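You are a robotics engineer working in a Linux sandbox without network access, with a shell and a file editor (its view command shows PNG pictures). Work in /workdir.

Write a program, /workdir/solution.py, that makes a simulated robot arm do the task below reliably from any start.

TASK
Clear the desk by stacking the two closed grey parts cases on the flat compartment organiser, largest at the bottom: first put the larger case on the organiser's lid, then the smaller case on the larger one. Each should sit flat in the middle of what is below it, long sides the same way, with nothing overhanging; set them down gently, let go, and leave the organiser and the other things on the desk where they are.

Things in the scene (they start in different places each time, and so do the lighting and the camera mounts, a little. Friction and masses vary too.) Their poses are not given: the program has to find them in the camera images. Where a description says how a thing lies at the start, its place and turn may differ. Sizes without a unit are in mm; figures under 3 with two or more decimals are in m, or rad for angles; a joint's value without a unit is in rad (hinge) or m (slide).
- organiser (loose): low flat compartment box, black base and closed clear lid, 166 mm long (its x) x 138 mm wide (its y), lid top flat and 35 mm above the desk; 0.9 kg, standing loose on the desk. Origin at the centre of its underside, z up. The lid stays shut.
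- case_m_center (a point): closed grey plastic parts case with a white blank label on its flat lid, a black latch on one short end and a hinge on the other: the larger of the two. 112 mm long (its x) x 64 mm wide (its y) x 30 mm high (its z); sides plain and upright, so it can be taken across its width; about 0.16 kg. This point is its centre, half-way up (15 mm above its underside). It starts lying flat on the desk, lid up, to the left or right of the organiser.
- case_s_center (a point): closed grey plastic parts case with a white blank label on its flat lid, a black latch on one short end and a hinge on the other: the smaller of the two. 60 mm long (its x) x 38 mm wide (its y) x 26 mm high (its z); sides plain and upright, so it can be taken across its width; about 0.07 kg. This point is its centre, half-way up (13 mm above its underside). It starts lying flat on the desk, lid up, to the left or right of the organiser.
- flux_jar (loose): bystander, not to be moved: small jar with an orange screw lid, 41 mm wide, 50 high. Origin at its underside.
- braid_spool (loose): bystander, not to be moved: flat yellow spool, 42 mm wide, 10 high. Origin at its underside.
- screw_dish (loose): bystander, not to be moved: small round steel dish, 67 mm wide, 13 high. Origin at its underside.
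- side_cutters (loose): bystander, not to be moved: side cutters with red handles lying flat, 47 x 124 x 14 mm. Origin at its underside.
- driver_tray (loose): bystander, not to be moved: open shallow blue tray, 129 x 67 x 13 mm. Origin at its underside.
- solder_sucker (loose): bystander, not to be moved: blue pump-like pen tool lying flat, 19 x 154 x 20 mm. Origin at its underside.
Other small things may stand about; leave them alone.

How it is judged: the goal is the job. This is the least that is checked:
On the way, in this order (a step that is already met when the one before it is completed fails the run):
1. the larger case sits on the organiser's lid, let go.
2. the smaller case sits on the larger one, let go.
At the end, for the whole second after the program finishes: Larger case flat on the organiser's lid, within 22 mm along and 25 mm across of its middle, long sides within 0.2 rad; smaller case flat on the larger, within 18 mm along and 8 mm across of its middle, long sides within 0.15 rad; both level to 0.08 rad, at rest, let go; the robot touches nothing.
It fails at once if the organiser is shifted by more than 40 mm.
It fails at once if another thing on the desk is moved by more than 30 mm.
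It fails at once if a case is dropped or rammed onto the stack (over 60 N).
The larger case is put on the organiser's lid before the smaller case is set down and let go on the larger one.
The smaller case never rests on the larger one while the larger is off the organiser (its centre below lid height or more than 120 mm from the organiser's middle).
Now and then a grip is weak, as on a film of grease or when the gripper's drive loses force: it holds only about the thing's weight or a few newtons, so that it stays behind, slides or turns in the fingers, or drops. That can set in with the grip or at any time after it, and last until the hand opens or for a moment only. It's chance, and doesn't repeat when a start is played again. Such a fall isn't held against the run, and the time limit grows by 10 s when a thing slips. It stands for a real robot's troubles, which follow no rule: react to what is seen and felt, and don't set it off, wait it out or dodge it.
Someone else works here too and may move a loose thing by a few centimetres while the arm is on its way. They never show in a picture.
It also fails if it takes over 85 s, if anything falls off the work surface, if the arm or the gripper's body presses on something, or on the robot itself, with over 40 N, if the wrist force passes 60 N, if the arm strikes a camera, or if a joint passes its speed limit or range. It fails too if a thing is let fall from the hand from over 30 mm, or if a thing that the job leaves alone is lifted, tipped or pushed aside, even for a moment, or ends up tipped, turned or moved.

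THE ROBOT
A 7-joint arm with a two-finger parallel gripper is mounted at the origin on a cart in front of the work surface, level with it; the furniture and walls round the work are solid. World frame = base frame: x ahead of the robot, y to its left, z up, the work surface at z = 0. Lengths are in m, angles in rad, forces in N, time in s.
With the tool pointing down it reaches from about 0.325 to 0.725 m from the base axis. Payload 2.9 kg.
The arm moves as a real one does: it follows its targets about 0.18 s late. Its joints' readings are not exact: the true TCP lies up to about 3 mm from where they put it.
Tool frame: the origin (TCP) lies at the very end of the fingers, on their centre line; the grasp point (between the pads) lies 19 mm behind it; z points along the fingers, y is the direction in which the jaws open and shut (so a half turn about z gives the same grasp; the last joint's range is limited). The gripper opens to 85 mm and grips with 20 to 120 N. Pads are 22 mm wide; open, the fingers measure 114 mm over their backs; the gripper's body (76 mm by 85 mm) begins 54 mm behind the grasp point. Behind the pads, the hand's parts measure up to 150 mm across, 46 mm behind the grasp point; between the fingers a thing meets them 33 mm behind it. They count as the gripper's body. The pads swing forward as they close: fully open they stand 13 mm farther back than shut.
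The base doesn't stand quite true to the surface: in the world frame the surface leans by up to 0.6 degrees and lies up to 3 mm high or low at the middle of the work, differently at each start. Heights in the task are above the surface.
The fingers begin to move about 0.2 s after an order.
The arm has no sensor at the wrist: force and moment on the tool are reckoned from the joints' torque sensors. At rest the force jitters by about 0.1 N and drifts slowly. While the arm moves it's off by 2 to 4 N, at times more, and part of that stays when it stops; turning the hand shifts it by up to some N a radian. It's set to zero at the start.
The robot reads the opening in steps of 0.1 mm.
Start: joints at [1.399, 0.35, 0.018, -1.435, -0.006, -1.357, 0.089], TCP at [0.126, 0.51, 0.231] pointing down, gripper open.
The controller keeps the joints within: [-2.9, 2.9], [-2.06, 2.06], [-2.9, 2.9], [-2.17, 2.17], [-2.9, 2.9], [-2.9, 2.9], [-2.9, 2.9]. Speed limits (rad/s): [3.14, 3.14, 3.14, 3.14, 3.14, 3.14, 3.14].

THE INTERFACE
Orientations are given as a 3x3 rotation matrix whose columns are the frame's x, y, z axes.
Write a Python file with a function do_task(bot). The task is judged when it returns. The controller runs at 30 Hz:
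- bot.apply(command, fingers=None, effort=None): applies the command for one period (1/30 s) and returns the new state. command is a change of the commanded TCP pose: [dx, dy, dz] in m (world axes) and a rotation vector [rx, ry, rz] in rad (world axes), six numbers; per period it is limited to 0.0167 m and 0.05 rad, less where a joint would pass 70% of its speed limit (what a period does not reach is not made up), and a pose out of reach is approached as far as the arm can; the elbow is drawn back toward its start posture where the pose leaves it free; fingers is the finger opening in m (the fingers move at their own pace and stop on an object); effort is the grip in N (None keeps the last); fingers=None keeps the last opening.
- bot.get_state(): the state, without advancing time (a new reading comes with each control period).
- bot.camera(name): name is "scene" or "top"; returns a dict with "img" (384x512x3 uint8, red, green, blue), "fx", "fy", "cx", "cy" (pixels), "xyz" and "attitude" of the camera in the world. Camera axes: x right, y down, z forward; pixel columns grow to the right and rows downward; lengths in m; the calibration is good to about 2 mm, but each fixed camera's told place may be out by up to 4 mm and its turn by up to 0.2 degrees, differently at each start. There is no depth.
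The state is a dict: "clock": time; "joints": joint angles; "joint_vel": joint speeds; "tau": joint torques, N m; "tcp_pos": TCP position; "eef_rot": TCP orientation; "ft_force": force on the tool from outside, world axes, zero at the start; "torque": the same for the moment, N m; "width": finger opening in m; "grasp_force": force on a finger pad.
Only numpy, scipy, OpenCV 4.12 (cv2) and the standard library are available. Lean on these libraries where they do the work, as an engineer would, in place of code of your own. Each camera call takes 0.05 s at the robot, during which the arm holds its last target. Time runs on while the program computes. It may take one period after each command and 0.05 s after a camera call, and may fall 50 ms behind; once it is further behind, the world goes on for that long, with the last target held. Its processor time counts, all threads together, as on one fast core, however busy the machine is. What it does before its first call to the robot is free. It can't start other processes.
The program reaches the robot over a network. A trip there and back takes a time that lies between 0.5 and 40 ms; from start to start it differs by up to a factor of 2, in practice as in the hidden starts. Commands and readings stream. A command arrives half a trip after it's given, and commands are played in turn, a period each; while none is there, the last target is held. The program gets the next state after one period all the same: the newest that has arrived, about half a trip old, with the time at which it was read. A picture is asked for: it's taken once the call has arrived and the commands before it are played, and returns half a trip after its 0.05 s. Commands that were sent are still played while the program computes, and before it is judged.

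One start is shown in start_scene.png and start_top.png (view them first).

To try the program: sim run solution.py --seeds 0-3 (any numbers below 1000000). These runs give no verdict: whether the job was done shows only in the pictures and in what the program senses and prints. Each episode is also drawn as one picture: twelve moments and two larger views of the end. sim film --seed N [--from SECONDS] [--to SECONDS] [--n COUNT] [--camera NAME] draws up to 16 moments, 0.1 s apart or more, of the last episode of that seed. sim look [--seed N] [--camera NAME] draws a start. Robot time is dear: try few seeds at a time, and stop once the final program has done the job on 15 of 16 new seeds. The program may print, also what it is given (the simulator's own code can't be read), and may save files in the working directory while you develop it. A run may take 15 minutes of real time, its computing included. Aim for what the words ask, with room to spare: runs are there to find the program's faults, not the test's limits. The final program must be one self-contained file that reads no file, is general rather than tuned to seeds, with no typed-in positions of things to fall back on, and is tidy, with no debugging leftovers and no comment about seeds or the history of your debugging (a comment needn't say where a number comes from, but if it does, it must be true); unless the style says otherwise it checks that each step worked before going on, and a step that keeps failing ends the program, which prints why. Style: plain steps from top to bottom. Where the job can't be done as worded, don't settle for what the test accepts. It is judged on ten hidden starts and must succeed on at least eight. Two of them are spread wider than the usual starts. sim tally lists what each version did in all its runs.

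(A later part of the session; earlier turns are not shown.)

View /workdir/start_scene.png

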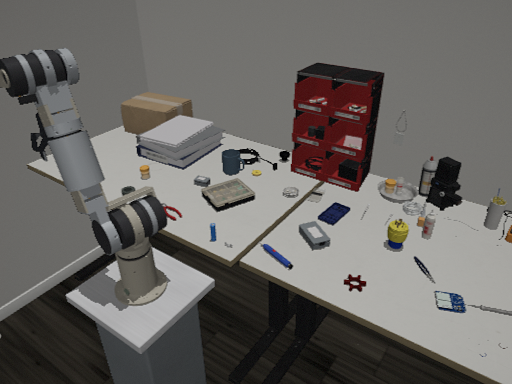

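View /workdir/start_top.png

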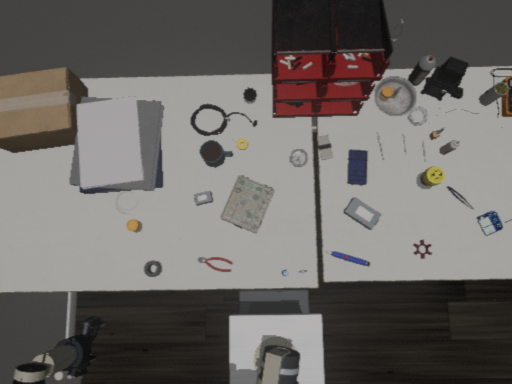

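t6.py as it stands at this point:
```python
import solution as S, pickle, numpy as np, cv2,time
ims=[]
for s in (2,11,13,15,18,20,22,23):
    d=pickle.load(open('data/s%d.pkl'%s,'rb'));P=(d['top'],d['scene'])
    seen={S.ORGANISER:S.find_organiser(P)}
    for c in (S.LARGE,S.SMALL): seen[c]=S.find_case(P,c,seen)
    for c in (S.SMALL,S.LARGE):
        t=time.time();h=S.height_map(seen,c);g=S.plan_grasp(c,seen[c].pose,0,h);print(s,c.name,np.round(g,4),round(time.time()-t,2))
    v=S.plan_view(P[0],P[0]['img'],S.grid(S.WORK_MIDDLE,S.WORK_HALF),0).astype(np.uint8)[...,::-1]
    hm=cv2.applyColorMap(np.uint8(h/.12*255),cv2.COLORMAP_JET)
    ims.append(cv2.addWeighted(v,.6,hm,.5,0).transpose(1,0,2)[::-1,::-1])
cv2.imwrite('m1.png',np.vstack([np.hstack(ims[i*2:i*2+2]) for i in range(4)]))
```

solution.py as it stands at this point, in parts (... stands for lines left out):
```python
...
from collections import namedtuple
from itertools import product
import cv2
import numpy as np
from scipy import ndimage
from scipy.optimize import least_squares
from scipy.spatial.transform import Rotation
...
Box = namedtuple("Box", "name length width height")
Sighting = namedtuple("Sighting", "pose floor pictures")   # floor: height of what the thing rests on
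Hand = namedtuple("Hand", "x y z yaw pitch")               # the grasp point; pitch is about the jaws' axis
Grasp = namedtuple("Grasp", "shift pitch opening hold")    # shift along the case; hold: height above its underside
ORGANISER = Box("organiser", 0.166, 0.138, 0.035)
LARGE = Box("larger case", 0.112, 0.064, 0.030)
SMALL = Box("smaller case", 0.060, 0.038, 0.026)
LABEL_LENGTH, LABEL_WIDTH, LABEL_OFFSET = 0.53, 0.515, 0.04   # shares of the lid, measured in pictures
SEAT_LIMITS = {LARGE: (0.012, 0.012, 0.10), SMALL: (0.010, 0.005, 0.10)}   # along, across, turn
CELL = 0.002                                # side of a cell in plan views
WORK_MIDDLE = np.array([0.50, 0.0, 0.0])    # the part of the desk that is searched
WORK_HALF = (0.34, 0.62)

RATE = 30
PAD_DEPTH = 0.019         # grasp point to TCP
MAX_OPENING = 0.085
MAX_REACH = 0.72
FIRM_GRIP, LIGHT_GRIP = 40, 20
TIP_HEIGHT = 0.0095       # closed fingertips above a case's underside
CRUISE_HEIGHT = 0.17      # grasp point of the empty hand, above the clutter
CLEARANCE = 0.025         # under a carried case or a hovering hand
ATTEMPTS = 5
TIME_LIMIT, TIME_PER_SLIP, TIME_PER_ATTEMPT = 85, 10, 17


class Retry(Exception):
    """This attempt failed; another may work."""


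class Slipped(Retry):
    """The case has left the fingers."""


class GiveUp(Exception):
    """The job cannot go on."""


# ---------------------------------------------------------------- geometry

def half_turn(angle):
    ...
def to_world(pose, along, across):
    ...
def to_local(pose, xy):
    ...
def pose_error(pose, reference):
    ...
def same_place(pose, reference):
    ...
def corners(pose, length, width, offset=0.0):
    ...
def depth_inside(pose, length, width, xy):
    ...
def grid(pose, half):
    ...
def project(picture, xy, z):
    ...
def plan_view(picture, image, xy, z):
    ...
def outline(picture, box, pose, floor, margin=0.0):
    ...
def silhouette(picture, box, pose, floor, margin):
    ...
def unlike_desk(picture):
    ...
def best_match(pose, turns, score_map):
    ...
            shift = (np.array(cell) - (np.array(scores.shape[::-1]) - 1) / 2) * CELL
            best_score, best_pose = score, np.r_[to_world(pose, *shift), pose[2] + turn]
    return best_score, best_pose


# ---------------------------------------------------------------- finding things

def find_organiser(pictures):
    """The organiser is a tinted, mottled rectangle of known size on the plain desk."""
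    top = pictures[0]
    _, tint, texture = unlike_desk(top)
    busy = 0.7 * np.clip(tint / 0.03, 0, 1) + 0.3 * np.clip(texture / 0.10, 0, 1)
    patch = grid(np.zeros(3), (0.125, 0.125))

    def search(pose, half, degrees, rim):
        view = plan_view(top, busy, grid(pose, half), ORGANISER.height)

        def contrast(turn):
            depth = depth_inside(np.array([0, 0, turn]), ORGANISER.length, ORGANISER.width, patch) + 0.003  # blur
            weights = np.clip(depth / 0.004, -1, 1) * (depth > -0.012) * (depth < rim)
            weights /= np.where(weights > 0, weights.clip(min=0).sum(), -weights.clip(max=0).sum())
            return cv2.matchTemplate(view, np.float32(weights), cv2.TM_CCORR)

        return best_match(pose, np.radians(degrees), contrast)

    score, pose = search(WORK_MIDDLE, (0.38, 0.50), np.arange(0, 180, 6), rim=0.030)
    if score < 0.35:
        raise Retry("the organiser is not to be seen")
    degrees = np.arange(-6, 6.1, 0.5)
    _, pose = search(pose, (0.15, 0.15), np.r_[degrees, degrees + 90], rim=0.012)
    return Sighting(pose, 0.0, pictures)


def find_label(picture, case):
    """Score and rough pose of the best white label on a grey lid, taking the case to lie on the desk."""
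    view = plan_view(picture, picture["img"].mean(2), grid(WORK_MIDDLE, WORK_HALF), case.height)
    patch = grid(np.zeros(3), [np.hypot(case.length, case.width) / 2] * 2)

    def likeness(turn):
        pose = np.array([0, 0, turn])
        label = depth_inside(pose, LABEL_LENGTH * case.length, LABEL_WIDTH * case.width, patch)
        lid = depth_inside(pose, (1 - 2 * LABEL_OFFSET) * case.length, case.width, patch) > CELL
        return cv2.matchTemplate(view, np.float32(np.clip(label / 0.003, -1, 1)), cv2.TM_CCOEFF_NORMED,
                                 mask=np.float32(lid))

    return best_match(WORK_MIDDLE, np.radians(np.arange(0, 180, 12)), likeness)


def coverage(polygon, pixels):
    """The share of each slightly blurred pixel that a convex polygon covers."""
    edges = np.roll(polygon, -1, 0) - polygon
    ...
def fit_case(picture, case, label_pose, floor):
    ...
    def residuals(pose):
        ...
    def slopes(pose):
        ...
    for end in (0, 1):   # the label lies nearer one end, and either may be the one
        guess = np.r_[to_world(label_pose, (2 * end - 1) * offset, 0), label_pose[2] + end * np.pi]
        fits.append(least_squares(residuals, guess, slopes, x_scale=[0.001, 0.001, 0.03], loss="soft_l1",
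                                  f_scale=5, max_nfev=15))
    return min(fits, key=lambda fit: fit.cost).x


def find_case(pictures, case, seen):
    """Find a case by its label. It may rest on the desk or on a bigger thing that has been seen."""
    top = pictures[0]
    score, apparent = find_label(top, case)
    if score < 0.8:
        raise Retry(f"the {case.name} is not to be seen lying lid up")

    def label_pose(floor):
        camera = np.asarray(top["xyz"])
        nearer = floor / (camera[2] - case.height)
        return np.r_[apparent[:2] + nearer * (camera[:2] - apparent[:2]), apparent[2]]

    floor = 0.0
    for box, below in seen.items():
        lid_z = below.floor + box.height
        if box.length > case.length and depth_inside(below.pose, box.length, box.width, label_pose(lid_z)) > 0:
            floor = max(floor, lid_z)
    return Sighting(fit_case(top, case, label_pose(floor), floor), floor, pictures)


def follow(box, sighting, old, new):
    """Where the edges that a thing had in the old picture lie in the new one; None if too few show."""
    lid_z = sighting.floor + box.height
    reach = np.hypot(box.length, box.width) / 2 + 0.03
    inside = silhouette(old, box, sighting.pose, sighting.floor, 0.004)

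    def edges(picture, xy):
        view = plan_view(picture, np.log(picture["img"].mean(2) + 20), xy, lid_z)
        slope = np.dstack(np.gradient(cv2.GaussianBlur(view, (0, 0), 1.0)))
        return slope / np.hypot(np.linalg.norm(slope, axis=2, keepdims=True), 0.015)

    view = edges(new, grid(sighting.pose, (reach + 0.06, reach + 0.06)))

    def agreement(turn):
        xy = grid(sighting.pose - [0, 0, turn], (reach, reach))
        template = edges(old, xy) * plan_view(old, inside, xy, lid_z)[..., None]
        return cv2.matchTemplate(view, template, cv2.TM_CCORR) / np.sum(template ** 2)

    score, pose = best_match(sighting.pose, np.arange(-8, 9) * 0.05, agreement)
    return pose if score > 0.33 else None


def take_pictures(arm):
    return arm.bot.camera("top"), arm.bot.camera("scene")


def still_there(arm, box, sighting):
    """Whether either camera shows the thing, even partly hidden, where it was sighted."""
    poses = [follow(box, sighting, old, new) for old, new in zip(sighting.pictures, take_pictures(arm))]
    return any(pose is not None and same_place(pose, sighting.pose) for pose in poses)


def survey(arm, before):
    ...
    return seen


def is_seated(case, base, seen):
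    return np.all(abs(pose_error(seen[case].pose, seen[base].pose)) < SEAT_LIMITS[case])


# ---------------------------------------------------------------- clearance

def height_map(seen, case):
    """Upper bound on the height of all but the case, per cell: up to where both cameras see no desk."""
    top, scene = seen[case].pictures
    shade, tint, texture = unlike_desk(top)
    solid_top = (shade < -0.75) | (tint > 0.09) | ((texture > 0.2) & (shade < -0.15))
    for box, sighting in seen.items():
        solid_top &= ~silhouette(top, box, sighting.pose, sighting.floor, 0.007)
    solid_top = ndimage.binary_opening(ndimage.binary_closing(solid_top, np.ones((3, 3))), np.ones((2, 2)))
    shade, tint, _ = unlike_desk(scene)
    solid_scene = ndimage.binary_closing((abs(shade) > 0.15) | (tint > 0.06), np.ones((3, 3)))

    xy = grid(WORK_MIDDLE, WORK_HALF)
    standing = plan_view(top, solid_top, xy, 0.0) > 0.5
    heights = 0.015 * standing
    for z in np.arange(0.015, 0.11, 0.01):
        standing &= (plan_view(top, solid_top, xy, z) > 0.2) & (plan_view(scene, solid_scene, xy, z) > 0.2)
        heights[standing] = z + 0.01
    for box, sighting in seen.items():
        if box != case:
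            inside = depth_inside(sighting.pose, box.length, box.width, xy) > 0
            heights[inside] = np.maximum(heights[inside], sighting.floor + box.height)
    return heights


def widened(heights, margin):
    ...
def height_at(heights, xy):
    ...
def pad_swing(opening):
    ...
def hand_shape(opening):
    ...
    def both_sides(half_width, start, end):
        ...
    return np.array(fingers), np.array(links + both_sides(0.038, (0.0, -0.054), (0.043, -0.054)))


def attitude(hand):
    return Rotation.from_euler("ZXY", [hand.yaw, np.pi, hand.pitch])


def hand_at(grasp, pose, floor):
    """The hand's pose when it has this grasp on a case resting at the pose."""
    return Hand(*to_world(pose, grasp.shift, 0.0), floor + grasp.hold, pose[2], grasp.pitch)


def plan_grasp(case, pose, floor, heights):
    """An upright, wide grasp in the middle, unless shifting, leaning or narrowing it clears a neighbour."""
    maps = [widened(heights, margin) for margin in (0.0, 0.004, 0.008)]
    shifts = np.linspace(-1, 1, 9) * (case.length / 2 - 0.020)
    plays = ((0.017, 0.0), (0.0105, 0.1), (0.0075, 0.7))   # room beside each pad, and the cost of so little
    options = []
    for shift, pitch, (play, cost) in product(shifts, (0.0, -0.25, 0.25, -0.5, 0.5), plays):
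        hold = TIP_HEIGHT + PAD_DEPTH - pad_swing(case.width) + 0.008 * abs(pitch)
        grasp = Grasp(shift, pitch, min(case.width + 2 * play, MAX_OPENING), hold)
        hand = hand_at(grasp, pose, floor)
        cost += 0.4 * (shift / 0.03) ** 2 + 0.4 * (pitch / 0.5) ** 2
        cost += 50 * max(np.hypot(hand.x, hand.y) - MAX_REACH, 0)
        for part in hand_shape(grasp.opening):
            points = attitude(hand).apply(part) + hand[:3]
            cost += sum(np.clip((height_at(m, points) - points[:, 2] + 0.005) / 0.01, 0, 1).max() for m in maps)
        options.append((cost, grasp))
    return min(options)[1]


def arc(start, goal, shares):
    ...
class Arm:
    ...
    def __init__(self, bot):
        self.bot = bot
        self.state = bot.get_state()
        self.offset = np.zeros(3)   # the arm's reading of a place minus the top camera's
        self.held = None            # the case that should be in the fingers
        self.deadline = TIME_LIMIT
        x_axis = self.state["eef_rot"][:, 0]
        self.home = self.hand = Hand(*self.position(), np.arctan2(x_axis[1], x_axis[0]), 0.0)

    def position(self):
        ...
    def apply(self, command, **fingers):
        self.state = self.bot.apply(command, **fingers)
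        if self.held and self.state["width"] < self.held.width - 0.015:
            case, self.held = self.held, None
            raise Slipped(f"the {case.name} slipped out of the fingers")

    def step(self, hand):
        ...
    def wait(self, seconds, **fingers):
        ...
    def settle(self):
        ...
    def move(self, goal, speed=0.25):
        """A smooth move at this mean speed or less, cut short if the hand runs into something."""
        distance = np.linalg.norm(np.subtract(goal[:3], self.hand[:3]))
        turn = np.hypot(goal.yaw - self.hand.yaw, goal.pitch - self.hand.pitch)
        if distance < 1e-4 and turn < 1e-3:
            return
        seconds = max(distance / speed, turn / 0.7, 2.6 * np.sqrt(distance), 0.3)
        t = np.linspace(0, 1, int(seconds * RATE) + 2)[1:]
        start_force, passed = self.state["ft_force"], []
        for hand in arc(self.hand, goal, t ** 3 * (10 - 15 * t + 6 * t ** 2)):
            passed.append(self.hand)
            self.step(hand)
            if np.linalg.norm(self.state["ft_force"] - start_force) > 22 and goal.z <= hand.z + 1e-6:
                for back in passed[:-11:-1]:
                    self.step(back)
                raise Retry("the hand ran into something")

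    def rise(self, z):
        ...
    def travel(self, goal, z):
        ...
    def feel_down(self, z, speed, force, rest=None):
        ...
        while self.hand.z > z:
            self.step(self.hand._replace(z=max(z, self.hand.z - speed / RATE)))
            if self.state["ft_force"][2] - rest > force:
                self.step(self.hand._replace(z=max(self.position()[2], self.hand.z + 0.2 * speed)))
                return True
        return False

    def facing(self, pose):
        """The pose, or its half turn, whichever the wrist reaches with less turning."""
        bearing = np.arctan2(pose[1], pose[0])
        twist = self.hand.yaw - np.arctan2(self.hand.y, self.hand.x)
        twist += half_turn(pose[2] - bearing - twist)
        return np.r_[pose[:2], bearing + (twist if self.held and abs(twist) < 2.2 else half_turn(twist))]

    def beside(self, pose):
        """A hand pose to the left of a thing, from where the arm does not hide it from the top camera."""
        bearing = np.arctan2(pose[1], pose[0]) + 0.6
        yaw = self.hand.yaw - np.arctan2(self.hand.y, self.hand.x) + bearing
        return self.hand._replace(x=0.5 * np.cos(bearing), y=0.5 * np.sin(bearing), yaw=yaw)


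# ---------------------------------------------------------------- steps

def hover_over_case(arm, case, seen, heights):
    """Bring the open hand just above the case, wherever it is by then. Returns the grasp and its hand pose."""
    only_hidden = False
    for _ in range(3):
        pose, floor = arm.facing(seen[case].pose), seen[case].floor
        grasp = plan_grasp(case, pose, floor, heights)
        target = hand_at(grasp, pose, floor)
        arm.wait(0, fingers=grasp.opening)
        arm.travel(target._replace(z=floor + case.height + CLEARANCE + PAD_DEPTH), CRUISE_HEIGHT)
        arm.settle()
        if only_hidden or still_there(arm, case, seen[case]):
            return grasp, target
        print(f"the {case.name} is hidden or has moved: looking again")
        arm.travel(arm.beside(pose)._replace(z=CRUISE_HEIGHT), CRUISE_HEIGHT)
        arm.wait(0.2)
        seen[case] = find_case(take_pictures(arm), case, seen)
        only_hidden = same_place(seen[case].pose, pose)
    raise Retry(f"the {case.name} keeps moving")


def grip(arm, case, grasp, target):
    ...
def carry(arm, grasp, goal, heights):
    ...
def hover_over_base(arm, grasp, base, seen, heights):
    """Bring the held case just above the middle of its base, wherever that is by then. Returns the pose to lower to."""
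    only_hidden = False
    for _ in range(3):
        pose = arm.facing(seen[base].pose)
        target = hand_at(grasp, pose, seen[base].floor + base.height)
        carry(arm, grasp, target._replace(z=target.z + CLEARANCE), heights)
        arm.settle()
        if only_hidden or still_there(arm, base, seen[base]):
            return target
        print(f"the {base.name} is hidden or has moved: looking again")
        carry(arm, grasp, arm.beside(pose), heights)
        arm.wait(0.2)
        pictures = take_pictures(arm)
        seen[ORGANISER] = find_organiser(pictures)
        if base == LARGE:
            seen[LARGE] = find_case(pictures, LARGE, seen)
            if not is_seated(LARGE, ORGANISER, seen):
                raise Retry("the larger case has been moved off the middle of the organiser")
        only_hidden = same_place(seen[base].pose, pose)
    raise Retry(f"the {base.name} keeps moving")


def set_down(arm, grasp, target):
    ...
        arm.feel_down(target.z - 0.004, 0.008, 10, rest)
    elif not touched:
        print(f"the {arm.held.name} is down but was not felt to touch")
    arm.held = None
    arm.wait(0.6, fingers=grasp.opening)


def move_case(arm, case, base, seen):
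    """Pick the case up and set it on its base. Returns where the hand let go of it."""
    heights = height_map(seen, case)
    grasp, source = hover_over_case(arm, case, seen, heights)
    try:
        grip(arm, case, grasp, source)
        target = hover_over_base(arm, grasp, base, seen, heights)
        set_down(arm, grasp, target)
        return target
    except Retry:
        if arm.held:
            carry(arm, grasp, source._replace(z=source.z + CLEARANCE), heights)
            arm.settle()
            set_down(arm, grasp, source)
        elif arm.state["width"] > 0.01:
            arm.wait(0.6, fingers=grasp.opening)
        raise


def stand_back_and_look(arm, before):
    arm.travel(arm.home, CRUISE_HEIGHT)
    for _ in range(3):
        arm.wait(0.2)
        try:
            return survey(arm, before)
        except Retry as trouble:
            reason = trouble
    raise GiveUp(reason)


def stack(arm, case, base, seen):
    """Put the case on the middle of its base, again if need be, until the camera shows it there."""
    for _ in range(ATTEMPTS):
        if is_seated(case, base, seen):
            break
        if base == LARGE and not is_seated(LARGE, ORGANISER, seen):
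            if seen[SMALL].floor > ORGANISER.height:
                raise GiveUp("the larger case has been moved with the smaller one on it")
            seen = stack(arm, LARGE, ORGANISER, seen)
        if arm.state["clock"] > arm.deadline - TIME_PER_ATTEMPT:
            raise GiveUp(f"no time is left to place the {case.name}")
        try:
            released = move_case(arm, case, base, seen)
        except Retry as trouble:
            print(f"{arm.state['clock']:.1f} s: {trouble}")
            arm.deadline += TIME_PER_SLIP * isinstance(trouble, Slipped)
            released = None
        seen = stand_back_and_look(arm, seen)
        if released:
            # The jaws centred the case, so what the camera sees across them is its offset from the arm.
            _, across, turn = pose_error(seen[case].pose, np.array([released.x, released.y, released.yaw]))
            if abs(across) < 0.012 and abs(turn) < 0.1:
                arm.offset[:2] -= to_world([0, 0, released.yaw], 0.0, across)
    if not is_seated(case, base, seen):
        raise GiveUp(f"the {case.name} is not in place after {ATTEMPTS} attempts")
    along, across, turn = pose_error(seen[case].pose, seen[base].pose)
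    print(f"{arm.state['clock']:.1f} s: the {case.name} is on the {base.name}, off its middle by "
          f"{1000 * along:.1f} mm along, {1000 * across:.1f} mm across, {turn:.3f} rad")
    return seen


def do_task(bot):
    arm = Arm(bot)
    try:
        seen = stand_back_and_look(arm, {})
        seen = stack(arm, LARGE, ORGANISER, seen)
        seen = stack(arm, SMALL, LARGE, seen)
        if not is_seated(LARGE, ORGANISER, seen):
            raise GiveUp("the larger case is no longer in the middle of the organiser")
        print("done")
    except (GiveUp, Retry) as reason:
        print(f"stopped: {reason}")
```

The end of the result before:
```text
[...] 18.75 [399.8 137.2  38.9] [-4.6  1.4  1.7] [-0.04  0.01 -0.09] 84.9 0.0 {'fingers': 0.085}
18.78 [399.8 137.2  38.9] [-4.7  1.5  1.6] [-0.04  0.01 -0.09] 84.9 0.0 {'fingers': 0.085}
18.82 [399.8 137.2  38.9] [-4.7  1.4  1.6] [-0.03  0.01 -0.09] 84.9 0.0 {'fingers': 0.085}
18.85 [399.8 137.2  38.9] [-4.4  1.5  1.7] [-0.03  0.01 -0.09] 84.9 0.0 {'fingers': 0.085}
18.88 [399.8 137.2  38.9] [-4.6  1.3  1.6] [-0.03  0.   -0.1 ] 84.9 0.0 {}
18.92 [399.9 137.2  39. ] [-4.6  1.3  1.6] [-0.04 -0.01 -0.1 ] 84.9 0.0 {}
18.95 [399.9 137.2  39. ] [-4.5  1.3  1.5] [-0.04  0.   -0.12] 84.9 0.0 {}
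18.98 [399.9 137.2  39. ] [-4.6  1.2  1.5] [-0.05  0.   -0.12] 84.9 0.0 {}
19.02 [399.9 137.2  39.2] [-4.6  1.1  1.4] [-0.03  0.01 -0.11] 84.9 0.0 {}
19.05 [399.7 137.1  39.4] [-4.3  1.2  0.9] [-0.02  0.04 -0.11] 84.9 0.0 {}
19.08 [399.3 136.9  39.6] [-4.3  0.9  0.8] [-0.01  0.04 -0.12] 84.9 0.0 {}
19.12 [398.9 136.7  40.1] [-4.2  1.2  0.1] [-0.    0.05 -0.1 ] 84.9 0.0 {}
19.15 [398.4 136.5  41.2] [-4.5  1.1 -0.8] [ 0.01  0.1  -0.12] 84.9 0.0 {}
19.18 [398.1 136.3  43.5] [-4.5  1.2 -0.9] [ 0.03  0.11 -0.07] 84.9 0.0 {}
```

```bash
cd /workdir; python3 - <<'E'
s=open('solution.py').read()
def rep(a,b):
    global s
    assert s.count(a)==1,(s.count(a),a); s=s.replace(a,b)
def between(a,b,new):
    global s
    i=s.index(a); j=s.index(b,i) if b else len(s); s=s[:i]+new+s[j:]
rep('''MAX_REACH = 0.72
FIRM_GRIP, LIGHT_GRIP = 40, 20
''','''WRIST_DEPTH = 0.28        # grasp point to wrist
WRIST_REACH = (0.37, 0.72)
FIRM_GRIP, LIGHT_GRIP, WEAK_GRIP = 40, 20, 12
''')
rep("CRUISE_HEIGHT = 0.17","CRUISE_HEIGHT = 0.15")
rep('''TIME_LIMIT, TIME_PER_SLIP, TIME_PER_ATTEMPT = 85, 10, 17
''','''LAST_CORRECTION = {LARGE: 42, SMALL: 62}   # clock time after which a near miss is left as it is
''')
rep('''class Slipped(Retry):
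    """The case has left the fingers."""


''','')
rep('''def find_organiser(pictures):
''','''def search_area(near):
    """Middle and half size of the whole work area, or of the part near an earlier sighting."""
    return (WORK_MIDDLE, WORK_HALF) if near is None else (np.r_[near.pose[:2], 0.0], (0.20, 0.20))


def find_organiser(pictures, near=None):
''')
rep('''    score, pose = search(WORK_MIDDLE, (0.38, 0.50), np.arange(0, 180, 6), rim=0.030)
''','''    middle, half = search_area(near)
    score, pose = search(middle, np.add(half, 0.04), np.arange(0, 180, 6), rim=0.030)
''')
rep('def find_label(picture, case):','def find_label(picture, case, near):')
rep('''    view = plan_view(picture, picture["img"].mean(2), grid(WORK_MIDDLE, WORK_HALF), case.height)
''','''    middle, half = search_area(near)
    view = plan_view(picture, picture["img"].mean(2), grid(middle, half), case.height)
''')
rep('best_match(WORK_MIDDLE, np.radians(np.arange(0, 180, 12))','best_match(middle, np.radians(np.arange(0, 180, 12))')
rep('def find_case(pictures, case, seen):','def find_case(pictures, case, seen, near=None):')
rep('find_label(top, case)','find_label(top, case, near)')
rep('"""Where the edges that a thing had in the old picture lie in the new one; None if too few show."""','"""The share of a thing\'s edges in the old picture that are found in the new one, and at what pose."""')
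rep('''    score, pose = best_match(sighting.pose, np.arange(-8, 9) * 0.05, agreement)
    return pose if score > 0.33 else None
''','''    return best_match(sighting.pose, np.arange(-8, 9) * 0.05, agreement)
''')
between('    poses = [follow(','# ---------------------------------------------------------------- clearance','''    matches = [follow(box, sighting, old, new) for old, new in zip(sighting.pictures, take_pictures(arm))]
    return any(share > 0.4 and same_place(pose, sighting.pose) for share, pose in matches)


def survey(arm, large=None):
    """Sight all three things. Given an earlier sighting of the larger case, its label may be covered."""
    pictures = take_pictures(arm)
    seen = {ORGANISER: find_organiser(pictures)}
    share, pose = follow(LARGE, large, large.pictures[0], pictures[0]) if large else (0, None)
    seen[LARGE] = Sighting(pose, large.floor, pictures) if share > 0.45 else find_case(pictures, LARGE, seen)
    seen[SMALL] = find_case(pictures, SMALL, seen)
    return seen


def is_seated(case, base, seen, slack=1.0):
    return np.all(abs(pose_error(seen[case].pose, seen[base].pose)) < slack * np.array(SEAT_LIMITS[case]))


''')
between('def height_map','    for box, sighting in seen.items():\n        if box != case','''def height_map(seen, case):
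    """Upper bound on the height of all but the case, per cell: up to where both cameras see no desk."""
    top, scene = seen[case].pictures
    known = np.any([silhouette(top, box, s.pose, s.floor, 0.007) for box, s in seen.items()], 0)
    shade, tint, texture = unlike_desk(top)
    surely_solid = ((shade < -0.75) | (tint > 0.09) | ((texture > 0.2) & (shade < -0.15))) & ~known
    surely_solid = ndimage.binary_opening(ndimage.binary_closing(surely_solid, np.ones((3, 3))), np.ones((2, 2)))
    dark_top = surely_solid | ndimage.binary_opening((shade < -0.2) & ~known, np.ones((3, 3)))
    shade, tint, _ = unlike_desk(scene)
    dark_scene = ndimage.binary_closing((abs(shade) > 0.15) | (tint > 0.06), np.ones((3, 3)))

    xy = grid(WORK_MIDDLE, WORK_HALF)
    standing = plan_view(top, dark_top, xy, 0.0) > 0.5
    heights = 0.015 * standing
    for z in np.arange(0.015, 0.11, 0.01):
        standing &= (plan_view(top, dark_top, xy, z) > 0.2) & (plan_view(scene, dark_scene, xy, z) > 0.2)
        heights[standing] = z + 0.01
    heights[(plan_view(top, surely_solid, xy, 0.0) < 0.5) & (heights < 0.06)] = 0.0   # low plain grey is shadow
''')
rep('def plan_grasp(case, pose, floor, heights):','def plan_grasp(case, pose, floor, heights, base_pose):')
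rep('(0.0, -0.25, 0.25, -0.5, 0.5)','(0.0, -0.2, 0.2, -0.4, 0.4)')
rep('''        cost += 0.4 * (shift / 0.03) ** 2 + 0.4 * (pitch / 0.5) ** 2
        cost += 50 * max(np.hypot(hand.x, hand.y) - MAX_REACH, 0)
''','''        cost += 0.3 * (shift / 0.03) ** 2 + 0.4 * (pitch / 0.4) ** 2
        for place in (pose, base_pose, base_pose + [0, 0, np.pi]):
            radius = np.linalg.norm(to_world(place, shift - WRIST_DEPTH * np.sin(pitch), 0.0))
            cost += 100 * abs(radius - np.clip(radius, *WRIST_REACH))
''')
rep('''        self.deadline = TIME_LIMIT
''','')
rep('raise Slipped(','raise Retry(')
rep('''        turn = np.hypot(goal.yaw - self.hand.yaw, goal.pitch - self.hand.pitch)
''','''        turn = max(np.hypot(goal.yaw - self.hand.yaw, goal.pitch - self.hand.pitch),
                   0.75 * abs(twist(goal) - twist(self.hand)))
''')
rep('''def hand_at(''','''def twist(hand):
    """The hand's yaw relative to the arm's bearing, which is about the last joint's angle."""
    return hand.yaw - np.arctan2(hand.y, hand.x)


def hand_at(''')
between('    def facing','# ---------------------------------------------------------------- steps','''    def facing(self, pose):
        """The pose or its half turn: the one that takes less turning, if the last joint has room for it."""
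        yaw = self.hand.yaw + half_turn(pose[2] - self.hand.yaw)
        bearing = np.arctan2(pose[1], pose[0])
        if abs(yaw - bearing) > (2.3 if self.held else 1.7):
            yaw = bearing + half_turn(yaw - bearing)
        return np.r_[pose[:2], yaw]

    def swung_to(self, radius, bearing):
        """The present hand pose, swung round the base."""
        return self.hand._replace(x=radius * np.cos(bearing), y=radius * np.sin(bearing),
                                  yaw=bearing + twist(self.hand))

    def beside(self, pose):
        """A hand pose to the left of a thing, from where the arm does not hide it from the top camera."""
        return self.swung_to(0.55, np.arctan2(pose[1], pose[0]) + 0.5)


''')
between('def hover_over_case','def carry','''def hover_over_case(arm, case, base, seen, heights):
    """Bring the open hand just above the case, wherever it is by then. Returns the grasp to take."""
    only_hidden = False
    for _ in range(3):
        pose, floor = arm.facing(seen[case].pose), seen[case].floor
        grasp = plan_grasp(case, pose, floor, heights, seen[base].pose)
        arm.wait(0, fingers=grasp.opening)
        arm.travel(hand_at(grasp, pose, floor)._replace(z=floor + case.height + CLEARANCE + PAD_DEPTH), CRUISE_HEIGHT)
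        arm.settle()
        if only_hidden or still_there(arm, case, seen[case]):
            return grasp
        print(f"the {case.name} is hidden or has moved: looking again")
        arm.travel(arm.beside(pose)._replace(z=CRUISE_HEIGHT, pitch=0.0), CRUISE_HEIGHT)
        arm.wait(0.2)
        seen[case] = find_case(take_pictures(arm), case, seen, near=seen[case])
        only_hidden = same_place(seen[case].pose, pose)
    raise Retry(f"the {case.name} keeps moving")


def lower_round(arm, case, grasp, source):
    """Lower the open fingers on both sides of the case."""
    tips_on_lid = source.z - grasp.hold + case.height + PAD_DEPTH - pad_swing(grasp.opening)
    along, across = attitude(source._replace(pitch=0)).apply([[1, 0, 0], [0, -1, 0]])
    for _ in range(3):
        arm.move(source._replace(z=tips_on_lid + 0.010))
        arm.wait(0.25)
        rest_torque = arm.state["torque"]
        if not arm.feel_down(source.z, 0.016, 6):
            return
        arm.wait(0.1)
        touch_height, torque = arm.position()[2], (arm.state["torque"] - rest_torque) @ along
        if touch_height < tips_on_lid - 0.008:   # stopped by something low, but deep enough to grip
            arm.rise(touch_height + 0.003)
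            return
        print(f"a finger came down on the {case.name}: shifting to that side")
        arm.rise(tips_on_lid + 0.015)
        arm.offset += 0.007 * np.sign(torque) * across
        arm.settle()
    raise Retry(f"the fingers do not get round the {case.name}")


def pick_up(arm, case, grasp, source):
    """Grip the case and lift it clear; if the grip feels weak, put it down and grip afresh."""
    lower_round(arm, case, grasp, source)
    source = arm.hand
    for _ in range(3):
        arm.wait(0.15)
        arm.wait(0.7, fingers=0.0, effort=FIRM_GRIP)
        if abs(arm.state["width"] - case.width) > 0.006:
            raise Retry(f"the fingers closed to {1000 * arm.state['width']:.0f} mm, not on the {case.name}'s sides")
        if arm.state["grasp_force"] < WEAK_GRIP:
            arm.wait(0.5, fingers=grasp.opening)
        else:
            arm.held = case
            arm.rise(source.z + CLEARANCE)
            if arm.state["grasp_force"] > WEAK_GRIP:
                return
            set_down(arm, grasp, source)
            arm.move(source, speed=0.02)
        print(f"the grip on the {case.name} is weak: gripping afresh")
    raise Retry(f"the grip on the {case.name} stays weak")


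''')
rep('''        seen[ORGANISER] = find_organiser(pictures)
        if base == LARGE:
            seen[LARGE] = find_case(pictures, LARGE, seen)
''','''        seen[ORGANISER] = find_organiser(pictures, near=seen[ORGANISER])
        if base == LARGE:
            seen[LARGE] = find_case(pictures, LARGE, seen, near=seen[LARGE])
''')
between('def move_case',None,'''def move_case(arm, case, base, seen):
    """Pick the case up and set it on its base. Returns where the hand let go of it."""
    heights = height_map(seen, case)
    grasp = hover_over_case(arm, case, base, seen, heights)
    source = arm.hand._replace(z=seen[case].floor + grasp.hold)
    try:
        pick_up(arm, case, grasp, source)
        target = hover_over_base(arm, grasp, base, seen, heights)
        set_down(arm, grasp, target)
        return target
    except Retry:
        if arm.held:   # put it back where it came from
            carry(arm, grasp, source._replace(z=source.z + CLEARANCE), heights)
            arm.settle()
            set_down(arm, grasp, source)
        else:
            arm.wait(0.5, fingers=grasp.opening)
        raise


def stand_back_and_look(arm, large=None):
    """Withdraw to where the arm started, clear of the desk, and survey it."""
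    home = arm.swung_to(np.hypot(arm.home.x, arm.home.y), np.arctan2(arm.home.y, arm.home.x))
    arm.travel(home._replace(z=arm.home.z, pitch=0.0), CRUISE_HEIGHT)
    for _ in range(3):
        arm.wait(0.2)
        try:
            return survey(arm, large)
        except Retry as trouble:
            reason = trouble
    raise GiveUp(reason)


def learn_offset(arm, released, pose):
    """The jaws centre a case, so how far across them the camera sees it is the camera's offset from the arm."""
    _, across, turn = pose_error(pose, np.array([released.x, released.y, released.yaw]))
    if abs(across) < 0.012 and abs(turn) < 0.1:
        arm.offset[:2] -= to_world([0, 0, released.yaw], 0.0, across)


def stack(arm, case, base, seen):
    """Put the case on the middle of its base, again if need be, until the camera shows it there."""
    for _ in range(ATTEMPTS):
        if base == LARGE and not is_seated(LARGE, ORGANISER, seen, slack=1.5):
            if seen[SMALL].floor > ORGANISER.height:
                raise GiveUp("the larger case has been moved with the smaller one on it")
            seen = stack(arm, LARGE, ORGANISER, seen)
        try:
            released = move_case(arm, case, base, seen)
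        except Retry as trouble:
            print(f"{arm.state['clock']:.1f} s: {trouble}")
            released = None
        seen = stand_back_and_look(arm, seen[LARGE] if base == LARGE else None)
        if released:
            learn_offset(arm, released, seen[case].pose)
        along, across, turn = pose_error(seen[case].pose, seen[base].pose)
        print(f"{arm.state['clock']:.1f} s: the {case.name} is off the middle of the {base.name} by "
              f"{1000 * along:.1f} mm along, {1000 * across:.1f} mm across, {turn:.3f} rad")
        if is_seated(case, base, seen, slack=1.4 if arm.state["clock"] > LAST_CORRECTION[case] else 1.0):
            return seen
    raise GiveUp(f"the {case.name} is not in place after {ATTEMPTS} attempts")


def do_task(bot):
    arm = Arm(bot)
    try:
        seen = stand_back_and_look(arm)
        seen = stack(arm, LARGE, ORGANISER, seen)
        seen = stack(arm, SMALL, LARGE, seen)
        if not is_seated(LARGE, ORGANISER, seen, slack=1.5):
            raise GiveUp("the larger case is no longer in the middle of the organiser")
        print("done: both cases are stacked")
    except (GiveUp, Retry) as reason:
        print(f"stopped: {reason}")
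''')
rep("if not is_seated(LARGE, ORGANISER, seen):\n                raise Retry","if not is_seated(LARGE, ORGANISER, seen, slack=1.5):\n                raise Retry")
open('solution.py','w').write(s)
m=open('mkdev.sh').read()
m=m.replace("""'%s %.2f %s' % (a[0].name, _log['last'], None if r is None else np.round(pose_error(r, a[1].pose) * 1e3).tolist())""","""'%s %.2f %s' % (a[0].name, r[0], np.round(pose_error(r[1], a[1].pose) * 1e3).tolist())""").replace("_trace('grip'","_trace('pick_up'")
open('mkdev.sh','w').write(m)
E
python3 -c "
import solution as S,numpy as np
h=S.Hand(0,0,0,0,.4);print(S.attitude(h).apply([0,0,-.28]),-.28*np.sin(.4))"
cat > t6.py <<'E'
import solution as S, pickle, numpy as np, cv2,time
ims=[]
for s in [132,109,181,38,163,48,150,165]+list(range(24)):
    d=pickle.load(open('data/s%d.pkl'%s,'rb'));P=(d['top'],d['scene'])
    seen={S.ORGANISER:S.find_organiser(P)}
    for c in (S.LARGE,S.SMALL): seen[c]=S.find_case(P,c,seen)
    for c in (S.SMALL,S.LARGE):
        h=S.height_map(seen,c);p=seen[c].pose;g=S.plan_grasp(c,p,0,h,seen[S.ORGANISER].pose)
        hd=S.hand_at(g,p,0);tg=S.hand_at(g,seen[S.ORGANISER].pose,.035)
        path=[S.to_world([k.x,k.y,k.yaw],0,0.) for k in S.arc(hd,tg,np.linspace(0,1,40))]
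        top=S.height_at(S.widened(h,np.hypot(c.length,c.width)/2+.01),np.array(path)).max()
        print(s,c.name,np.round(g,4),top.round(3))
        if abs(g.shift)+abs(g.pitch)>0 or g.opening<.07:
            k=3;xy=S.grid(np.r_[p[:2],0],(.12,.12))
            v=S.plan_view(P[0],P[0]['img'],xy,0).astype(np.uint8)[...,::-1];hh=S.height_at(h,xy.reshape(-1,2)).reshape(xy.shape[:2])
            im=cv2.resize(cv2.addWeighted(v,.8,cv2.applyColorMap(np.uint8(hh/.12*255),cv2.COLORMAP_JET),.4,0),None,fx=k,fy=k,interpolation=cv2.INTER_NEAREST)
            for part,col in zip(S.hand_shape(g.opening),((0,255,0),(255,255,255))):
                for q in S.attitude(hd).apply(part)+hd[:3]: cv2.circle(im,tuple(int(x) for x in ((q[:2]-p[:2]+.12)/.002+.5)*k),1,col,-1)
            cv2.putText(im,'%d %s'%(s,np.round(g[:3],3)),(3,14),0,.5,(255,255,255));ims.append(im)
ims+=[ims[0]*0]*(-len(ims)%4)
cv2.imwrite('m1.png',np.vstack([np.hstack(ims[i:i+4]) for i in range(0,len(ims),4)]))
E
python3 t6.py
```

View /workdir/m1.png

```text
[-1.09037136e-01  3.15832831e-17  2.57897078e-01] -0.10903713584642216
132 smaller case [0.     0.     0.072  0.0259] 0.045
132 larger case [0.018  0.     0.085  0.0211] 0.115
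109 smaller case [0.     0.     0.072  0.0259] 0.045
109 larger case [0.036  0.     0.085  0.0211] 0.115
181 smaller case [0.     0.     0.072  0.0259] 0.035
181 larger case [0.036  0.     0.085  0.0211] 0.115
38 smaller case [0.     0.     0.072  0.0259] 0.035
38 larger case [-0.018   0.      0.085   0.0211] 0.115
163 smaller case [0.0025 0.     0.059  0.0259] 0.035
163 larger case [0.     0.     0.085  0.0211] 0.075
48 smaller case [0.     0.     0.072  0.0259] 0.095
48 larger case [0.     0.     0.085  0.0211] 0.115
150 smaller case [-0.01    0.4     0.059   0.0291] 0.045
150 larger case [ 0.018  -0.2     0.085   0.0227] 0.115
165 smaller case [0.     0.     0.072  0.0259] 0.035
165 larger case [ 0.036  -0.2     0.085   0.0227] 0.085
0 smaller case [0.     0.     0.072  0.0259] 0.035
0 larger case [0.     0.     0.085  0.0211] 0.095
1 smaller case [0.     0.     0.072  0.0259] 0.035
1 larger case [0.     0.     0.085  0.0211] 0.035
2 smaller case [0.     0.     0.072  0.0259] 0.035
2 larger case [0.     0.     0.085  0.0211] 0.035
3 smaller case [0.     0.     0.072  0.0259] 0.035
3 larger case [0.     0.     0.085  0.0211] 0.035
4 smaller case [0.     0.     0.072  0.0259] 0.035
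4 larger case [0.     0.     0.085  0.0211] 0.045
5 smaller case [0.     0.     0.072  0.0259] 0.035
5 larger case [0.     0.     0.085  0.0211] 0.035
6 smaller case [0.     0.     0.072  0.0259] 0.045
6 larger case [0.     0.     0.085  0.0211] 0.035
7 smaller case [0.     0.     0.072  0.0259] 0.035
7 larger case [0.     0.     0.085  0.0211] 0.035
8 smaller case [0.     0.     0.072  0.0259] 0.045
8 larger case [0.     0.     0.085  0.0211] 0.035
9 smaller case [0.     0.     0.072  0.0259] 0.035
9 larger case [0.     0.     0.085  0.0211] 0.035
10 smaller case [0.     0.     0.072  0.0259] 0.035
10 larger case [0.     0.     0.085  0.0211] 0.035
11 smaller case [-0.0075  0.      0.059   0.0259] 0.105
11 larger case [-0.009   0.      0.085   0.0211] 0.115
12 smaller case [0.     0.     0.072  0.0259] 0.035
12 larger case [0.     0.     0.085  0.0211] 0.105
13 smaller case [0.     0.     0.072  0.0259] 0.035
13 larger case [0.     0.     0.085  0.0211] 0.045
14 smaller case [0.     0.     0.072  0.0259] 0.035
14 larger case [0.     0.     0.085  0.0211] 0.035
15 smaller case [-0.01    0.4     0.053   0.0291] 0.045
15 larger case [0.     0.     0.085  0.0211] 0.035
16 smaller case [0.     0.     0.072  0.0259] 0.035
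16 larger case [0.     0.     0.085  0.0211] 0.045
17 smaller case [0.     0.     0.072  0.0259] 0.035
17 larger case [0.     0.     0.085  0.0211] 0.035
18 smaller case [0.     0.     0.072  0.0259] 0.035
18 larger case [0.     0.     0.085  0.0211] 0.115
19 smaller case [0.     0.     0.072  0.0259] 0.035
19 larger case [0.     0.     0.085  0.0211] 0.035
20 smaller case [0.     0.     0.072  0.0259] 0.045
20 larger case [0.     0.     0.085  0.0211] 0.115
21 smaller case [0.     0.     0.072  0.0259] 0.045
21 larger case [0.     0.     0.085  0.0211] 0.035
22 smaller case [0.     0.     0.072  0.0259] 0.035
22 larger case [0.009  0.     0.085  0.0211] 0.035
23 smaller case [0.01   0.     0.072  0.0259] 0.075
23 larger case [-0.009   0.      0.085   0.0211] 0.115
```

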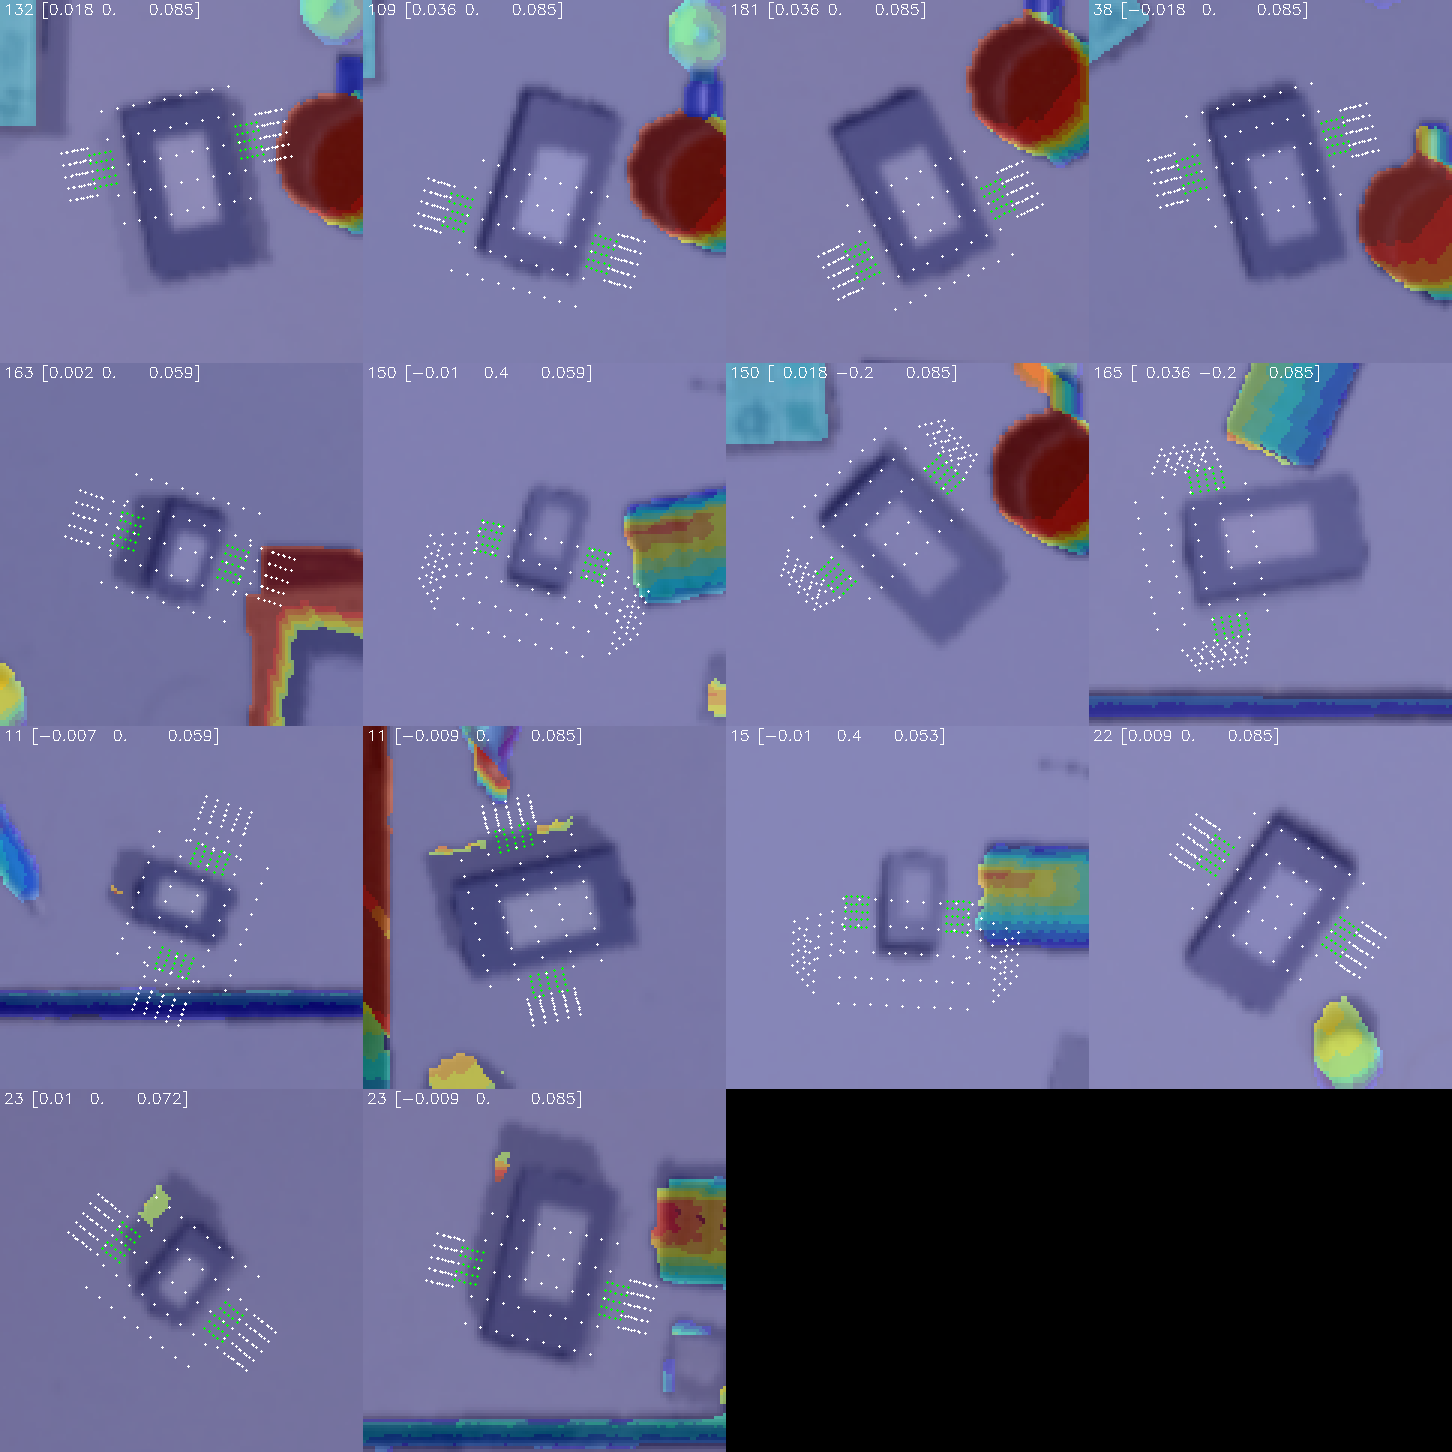

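```bash
cd /workdir; cat > t8.py <<'E'
import solution as S, pickle, numpy as np, cv2
from solution import *
d=pickle.load(open('data/s132.pkl','rb'));P=(d['top'],d['scene'])
seen={S.ORGANISER:S.find_organiser(P)}
for c in (S.LARGE,S.SMALL): seen[c]=S.find_case(P,c,seen)
c=LARGE;h=height_map(seen,c);p=seen[c].pose;b=seen[ORGANISER].pose;print(p,b)
maps=[widened(h,m) for m in (0,.004,.008)]
for sh in(-.036,.018,.036):
  for pi in(-.4,-.2,0,.2,.4):
    g=Grasp(sh,pi,.085,.0211+.008*abs(pi));hd=hand_at(g,p,0)
    print(sh,pi,[round(np.linalg.norm(to_world(q,sh-.28*np.sin(pi),0.)),3) for q in(p,b,b+[0,0,np.pi])],[[round(np.clip((height_at(m,attitude(hd).apply(pt)+hd[:3])-(attitude(hd).apply(pt)+hd[:3])[:,2]+.005)/.01,0,1).max(),1) for m in maps] for pt in hand_shape(.085)])
ims=[]
for s in (132,163):
    d=pickle.load(open('data/s%d.pkl'%s,'rb'));c=d['scene'];im=cv2.resize(c['img'],None,fx=6,fy=6,interpolation=cv2.INTER_CUBIC)
    for xy in ([.70,.19],[.61,.41]):
        for z in np.arange(0,.121,.02): cv2.circle(im,tuple(int(x) for x in (project(c,np.array(xy),z)+.5)*6),2,(255,0,0),-1)
    ims.append(im[100*6:200*6,130*6:270*6])
cv2.imwrite('m0.png',np.hstack(ims)[...,::-1])
E
python3 t8.py | sed 's/np.float64//g'
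```

View /workdir/m0.png

```text
[0.61379056 0.22668675 4.51445889] [0.434      0.12       0.00872665]
-0.036 -0.4 [(0.619), (0.521), (0.38)] [[(0.0), (0.0), (0.0)], [(1.0), (1.0), (1.0)]]
-0.036 -0.2 [(0.644), (0.469), (0.431)] [[(0.0), (0.0), (0.0)], [(1.0), (1.0), (1.0)]]
-0.036 0 [(0.674), (0.416), (0.485)] [[(0.0), (0.0), (0.0)], [(1.0), (1.0), (1.0)]]
-0.036 0.2 [(0.707), (0.363), (0.539)] [[(0.0), (0.0), (0.0)], [(1.0), (1.0), (1.0)]]
-0.036 0.4 [(0.741), (0.312), (0.592)] [[(0.0), (0.0), (0.0)], [(0.0), (0.0), (1.0)]]
0.018 -0.4 [(0.598), (0.574), (0.329)] [[(0.0), (0.0), (0.0)], [(1.0), (1.0), (1.0)]]
0.018 -0.2 [(0.619), (0.522), (0.38)] [[(0.0), (0.0), (0.0)], [(1.0), (1.0), (1.0)]]
0.018 0 [(0.645), (0.468), (0.433)] [[(0.0), (0.0), (0.0)], [(1.0), (1.0), (1.0)]]
0.018 0.2 [(0.675), (0.414), (0.487)] [[(0.0), (0.0), (0.0)], [(1.0), (1.0), (1.0)]]
0.018 0.4 [(0.706), (0.363), (0.539)] [[(0.0), (0.0), (0.0)], [(1.0), (1.0), (1.0)]]
0.036 -0.4 [(0.591), (0.592), (0.312)] [[(0.0), (0.0), (0.0)], [(0.0), (0.0), (1.0)]]
0.036 -0.2 [(0.611), (0.539), (0.363)] [[(0.0), (0.0), (0.0)], [(0.0), (1.0), (1.0)]]
0.036 0 [(0.636), (0.485), (0.416)] [[(0.0), (0.0), (0.0)], [(1.0), (1.0), (1.0)]]
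0.036 0.2 [(0.665), (0.431), (0.469)] [[(0.0), (0.0), (0.0)], [(1.0), (1.0), (1.0)]]
0.036 0.4 [(0.695), (0.38), (0.521)] [[(0.0), (0.0), (0.0)], [(1.0), (1.0), (1.0)]]
```

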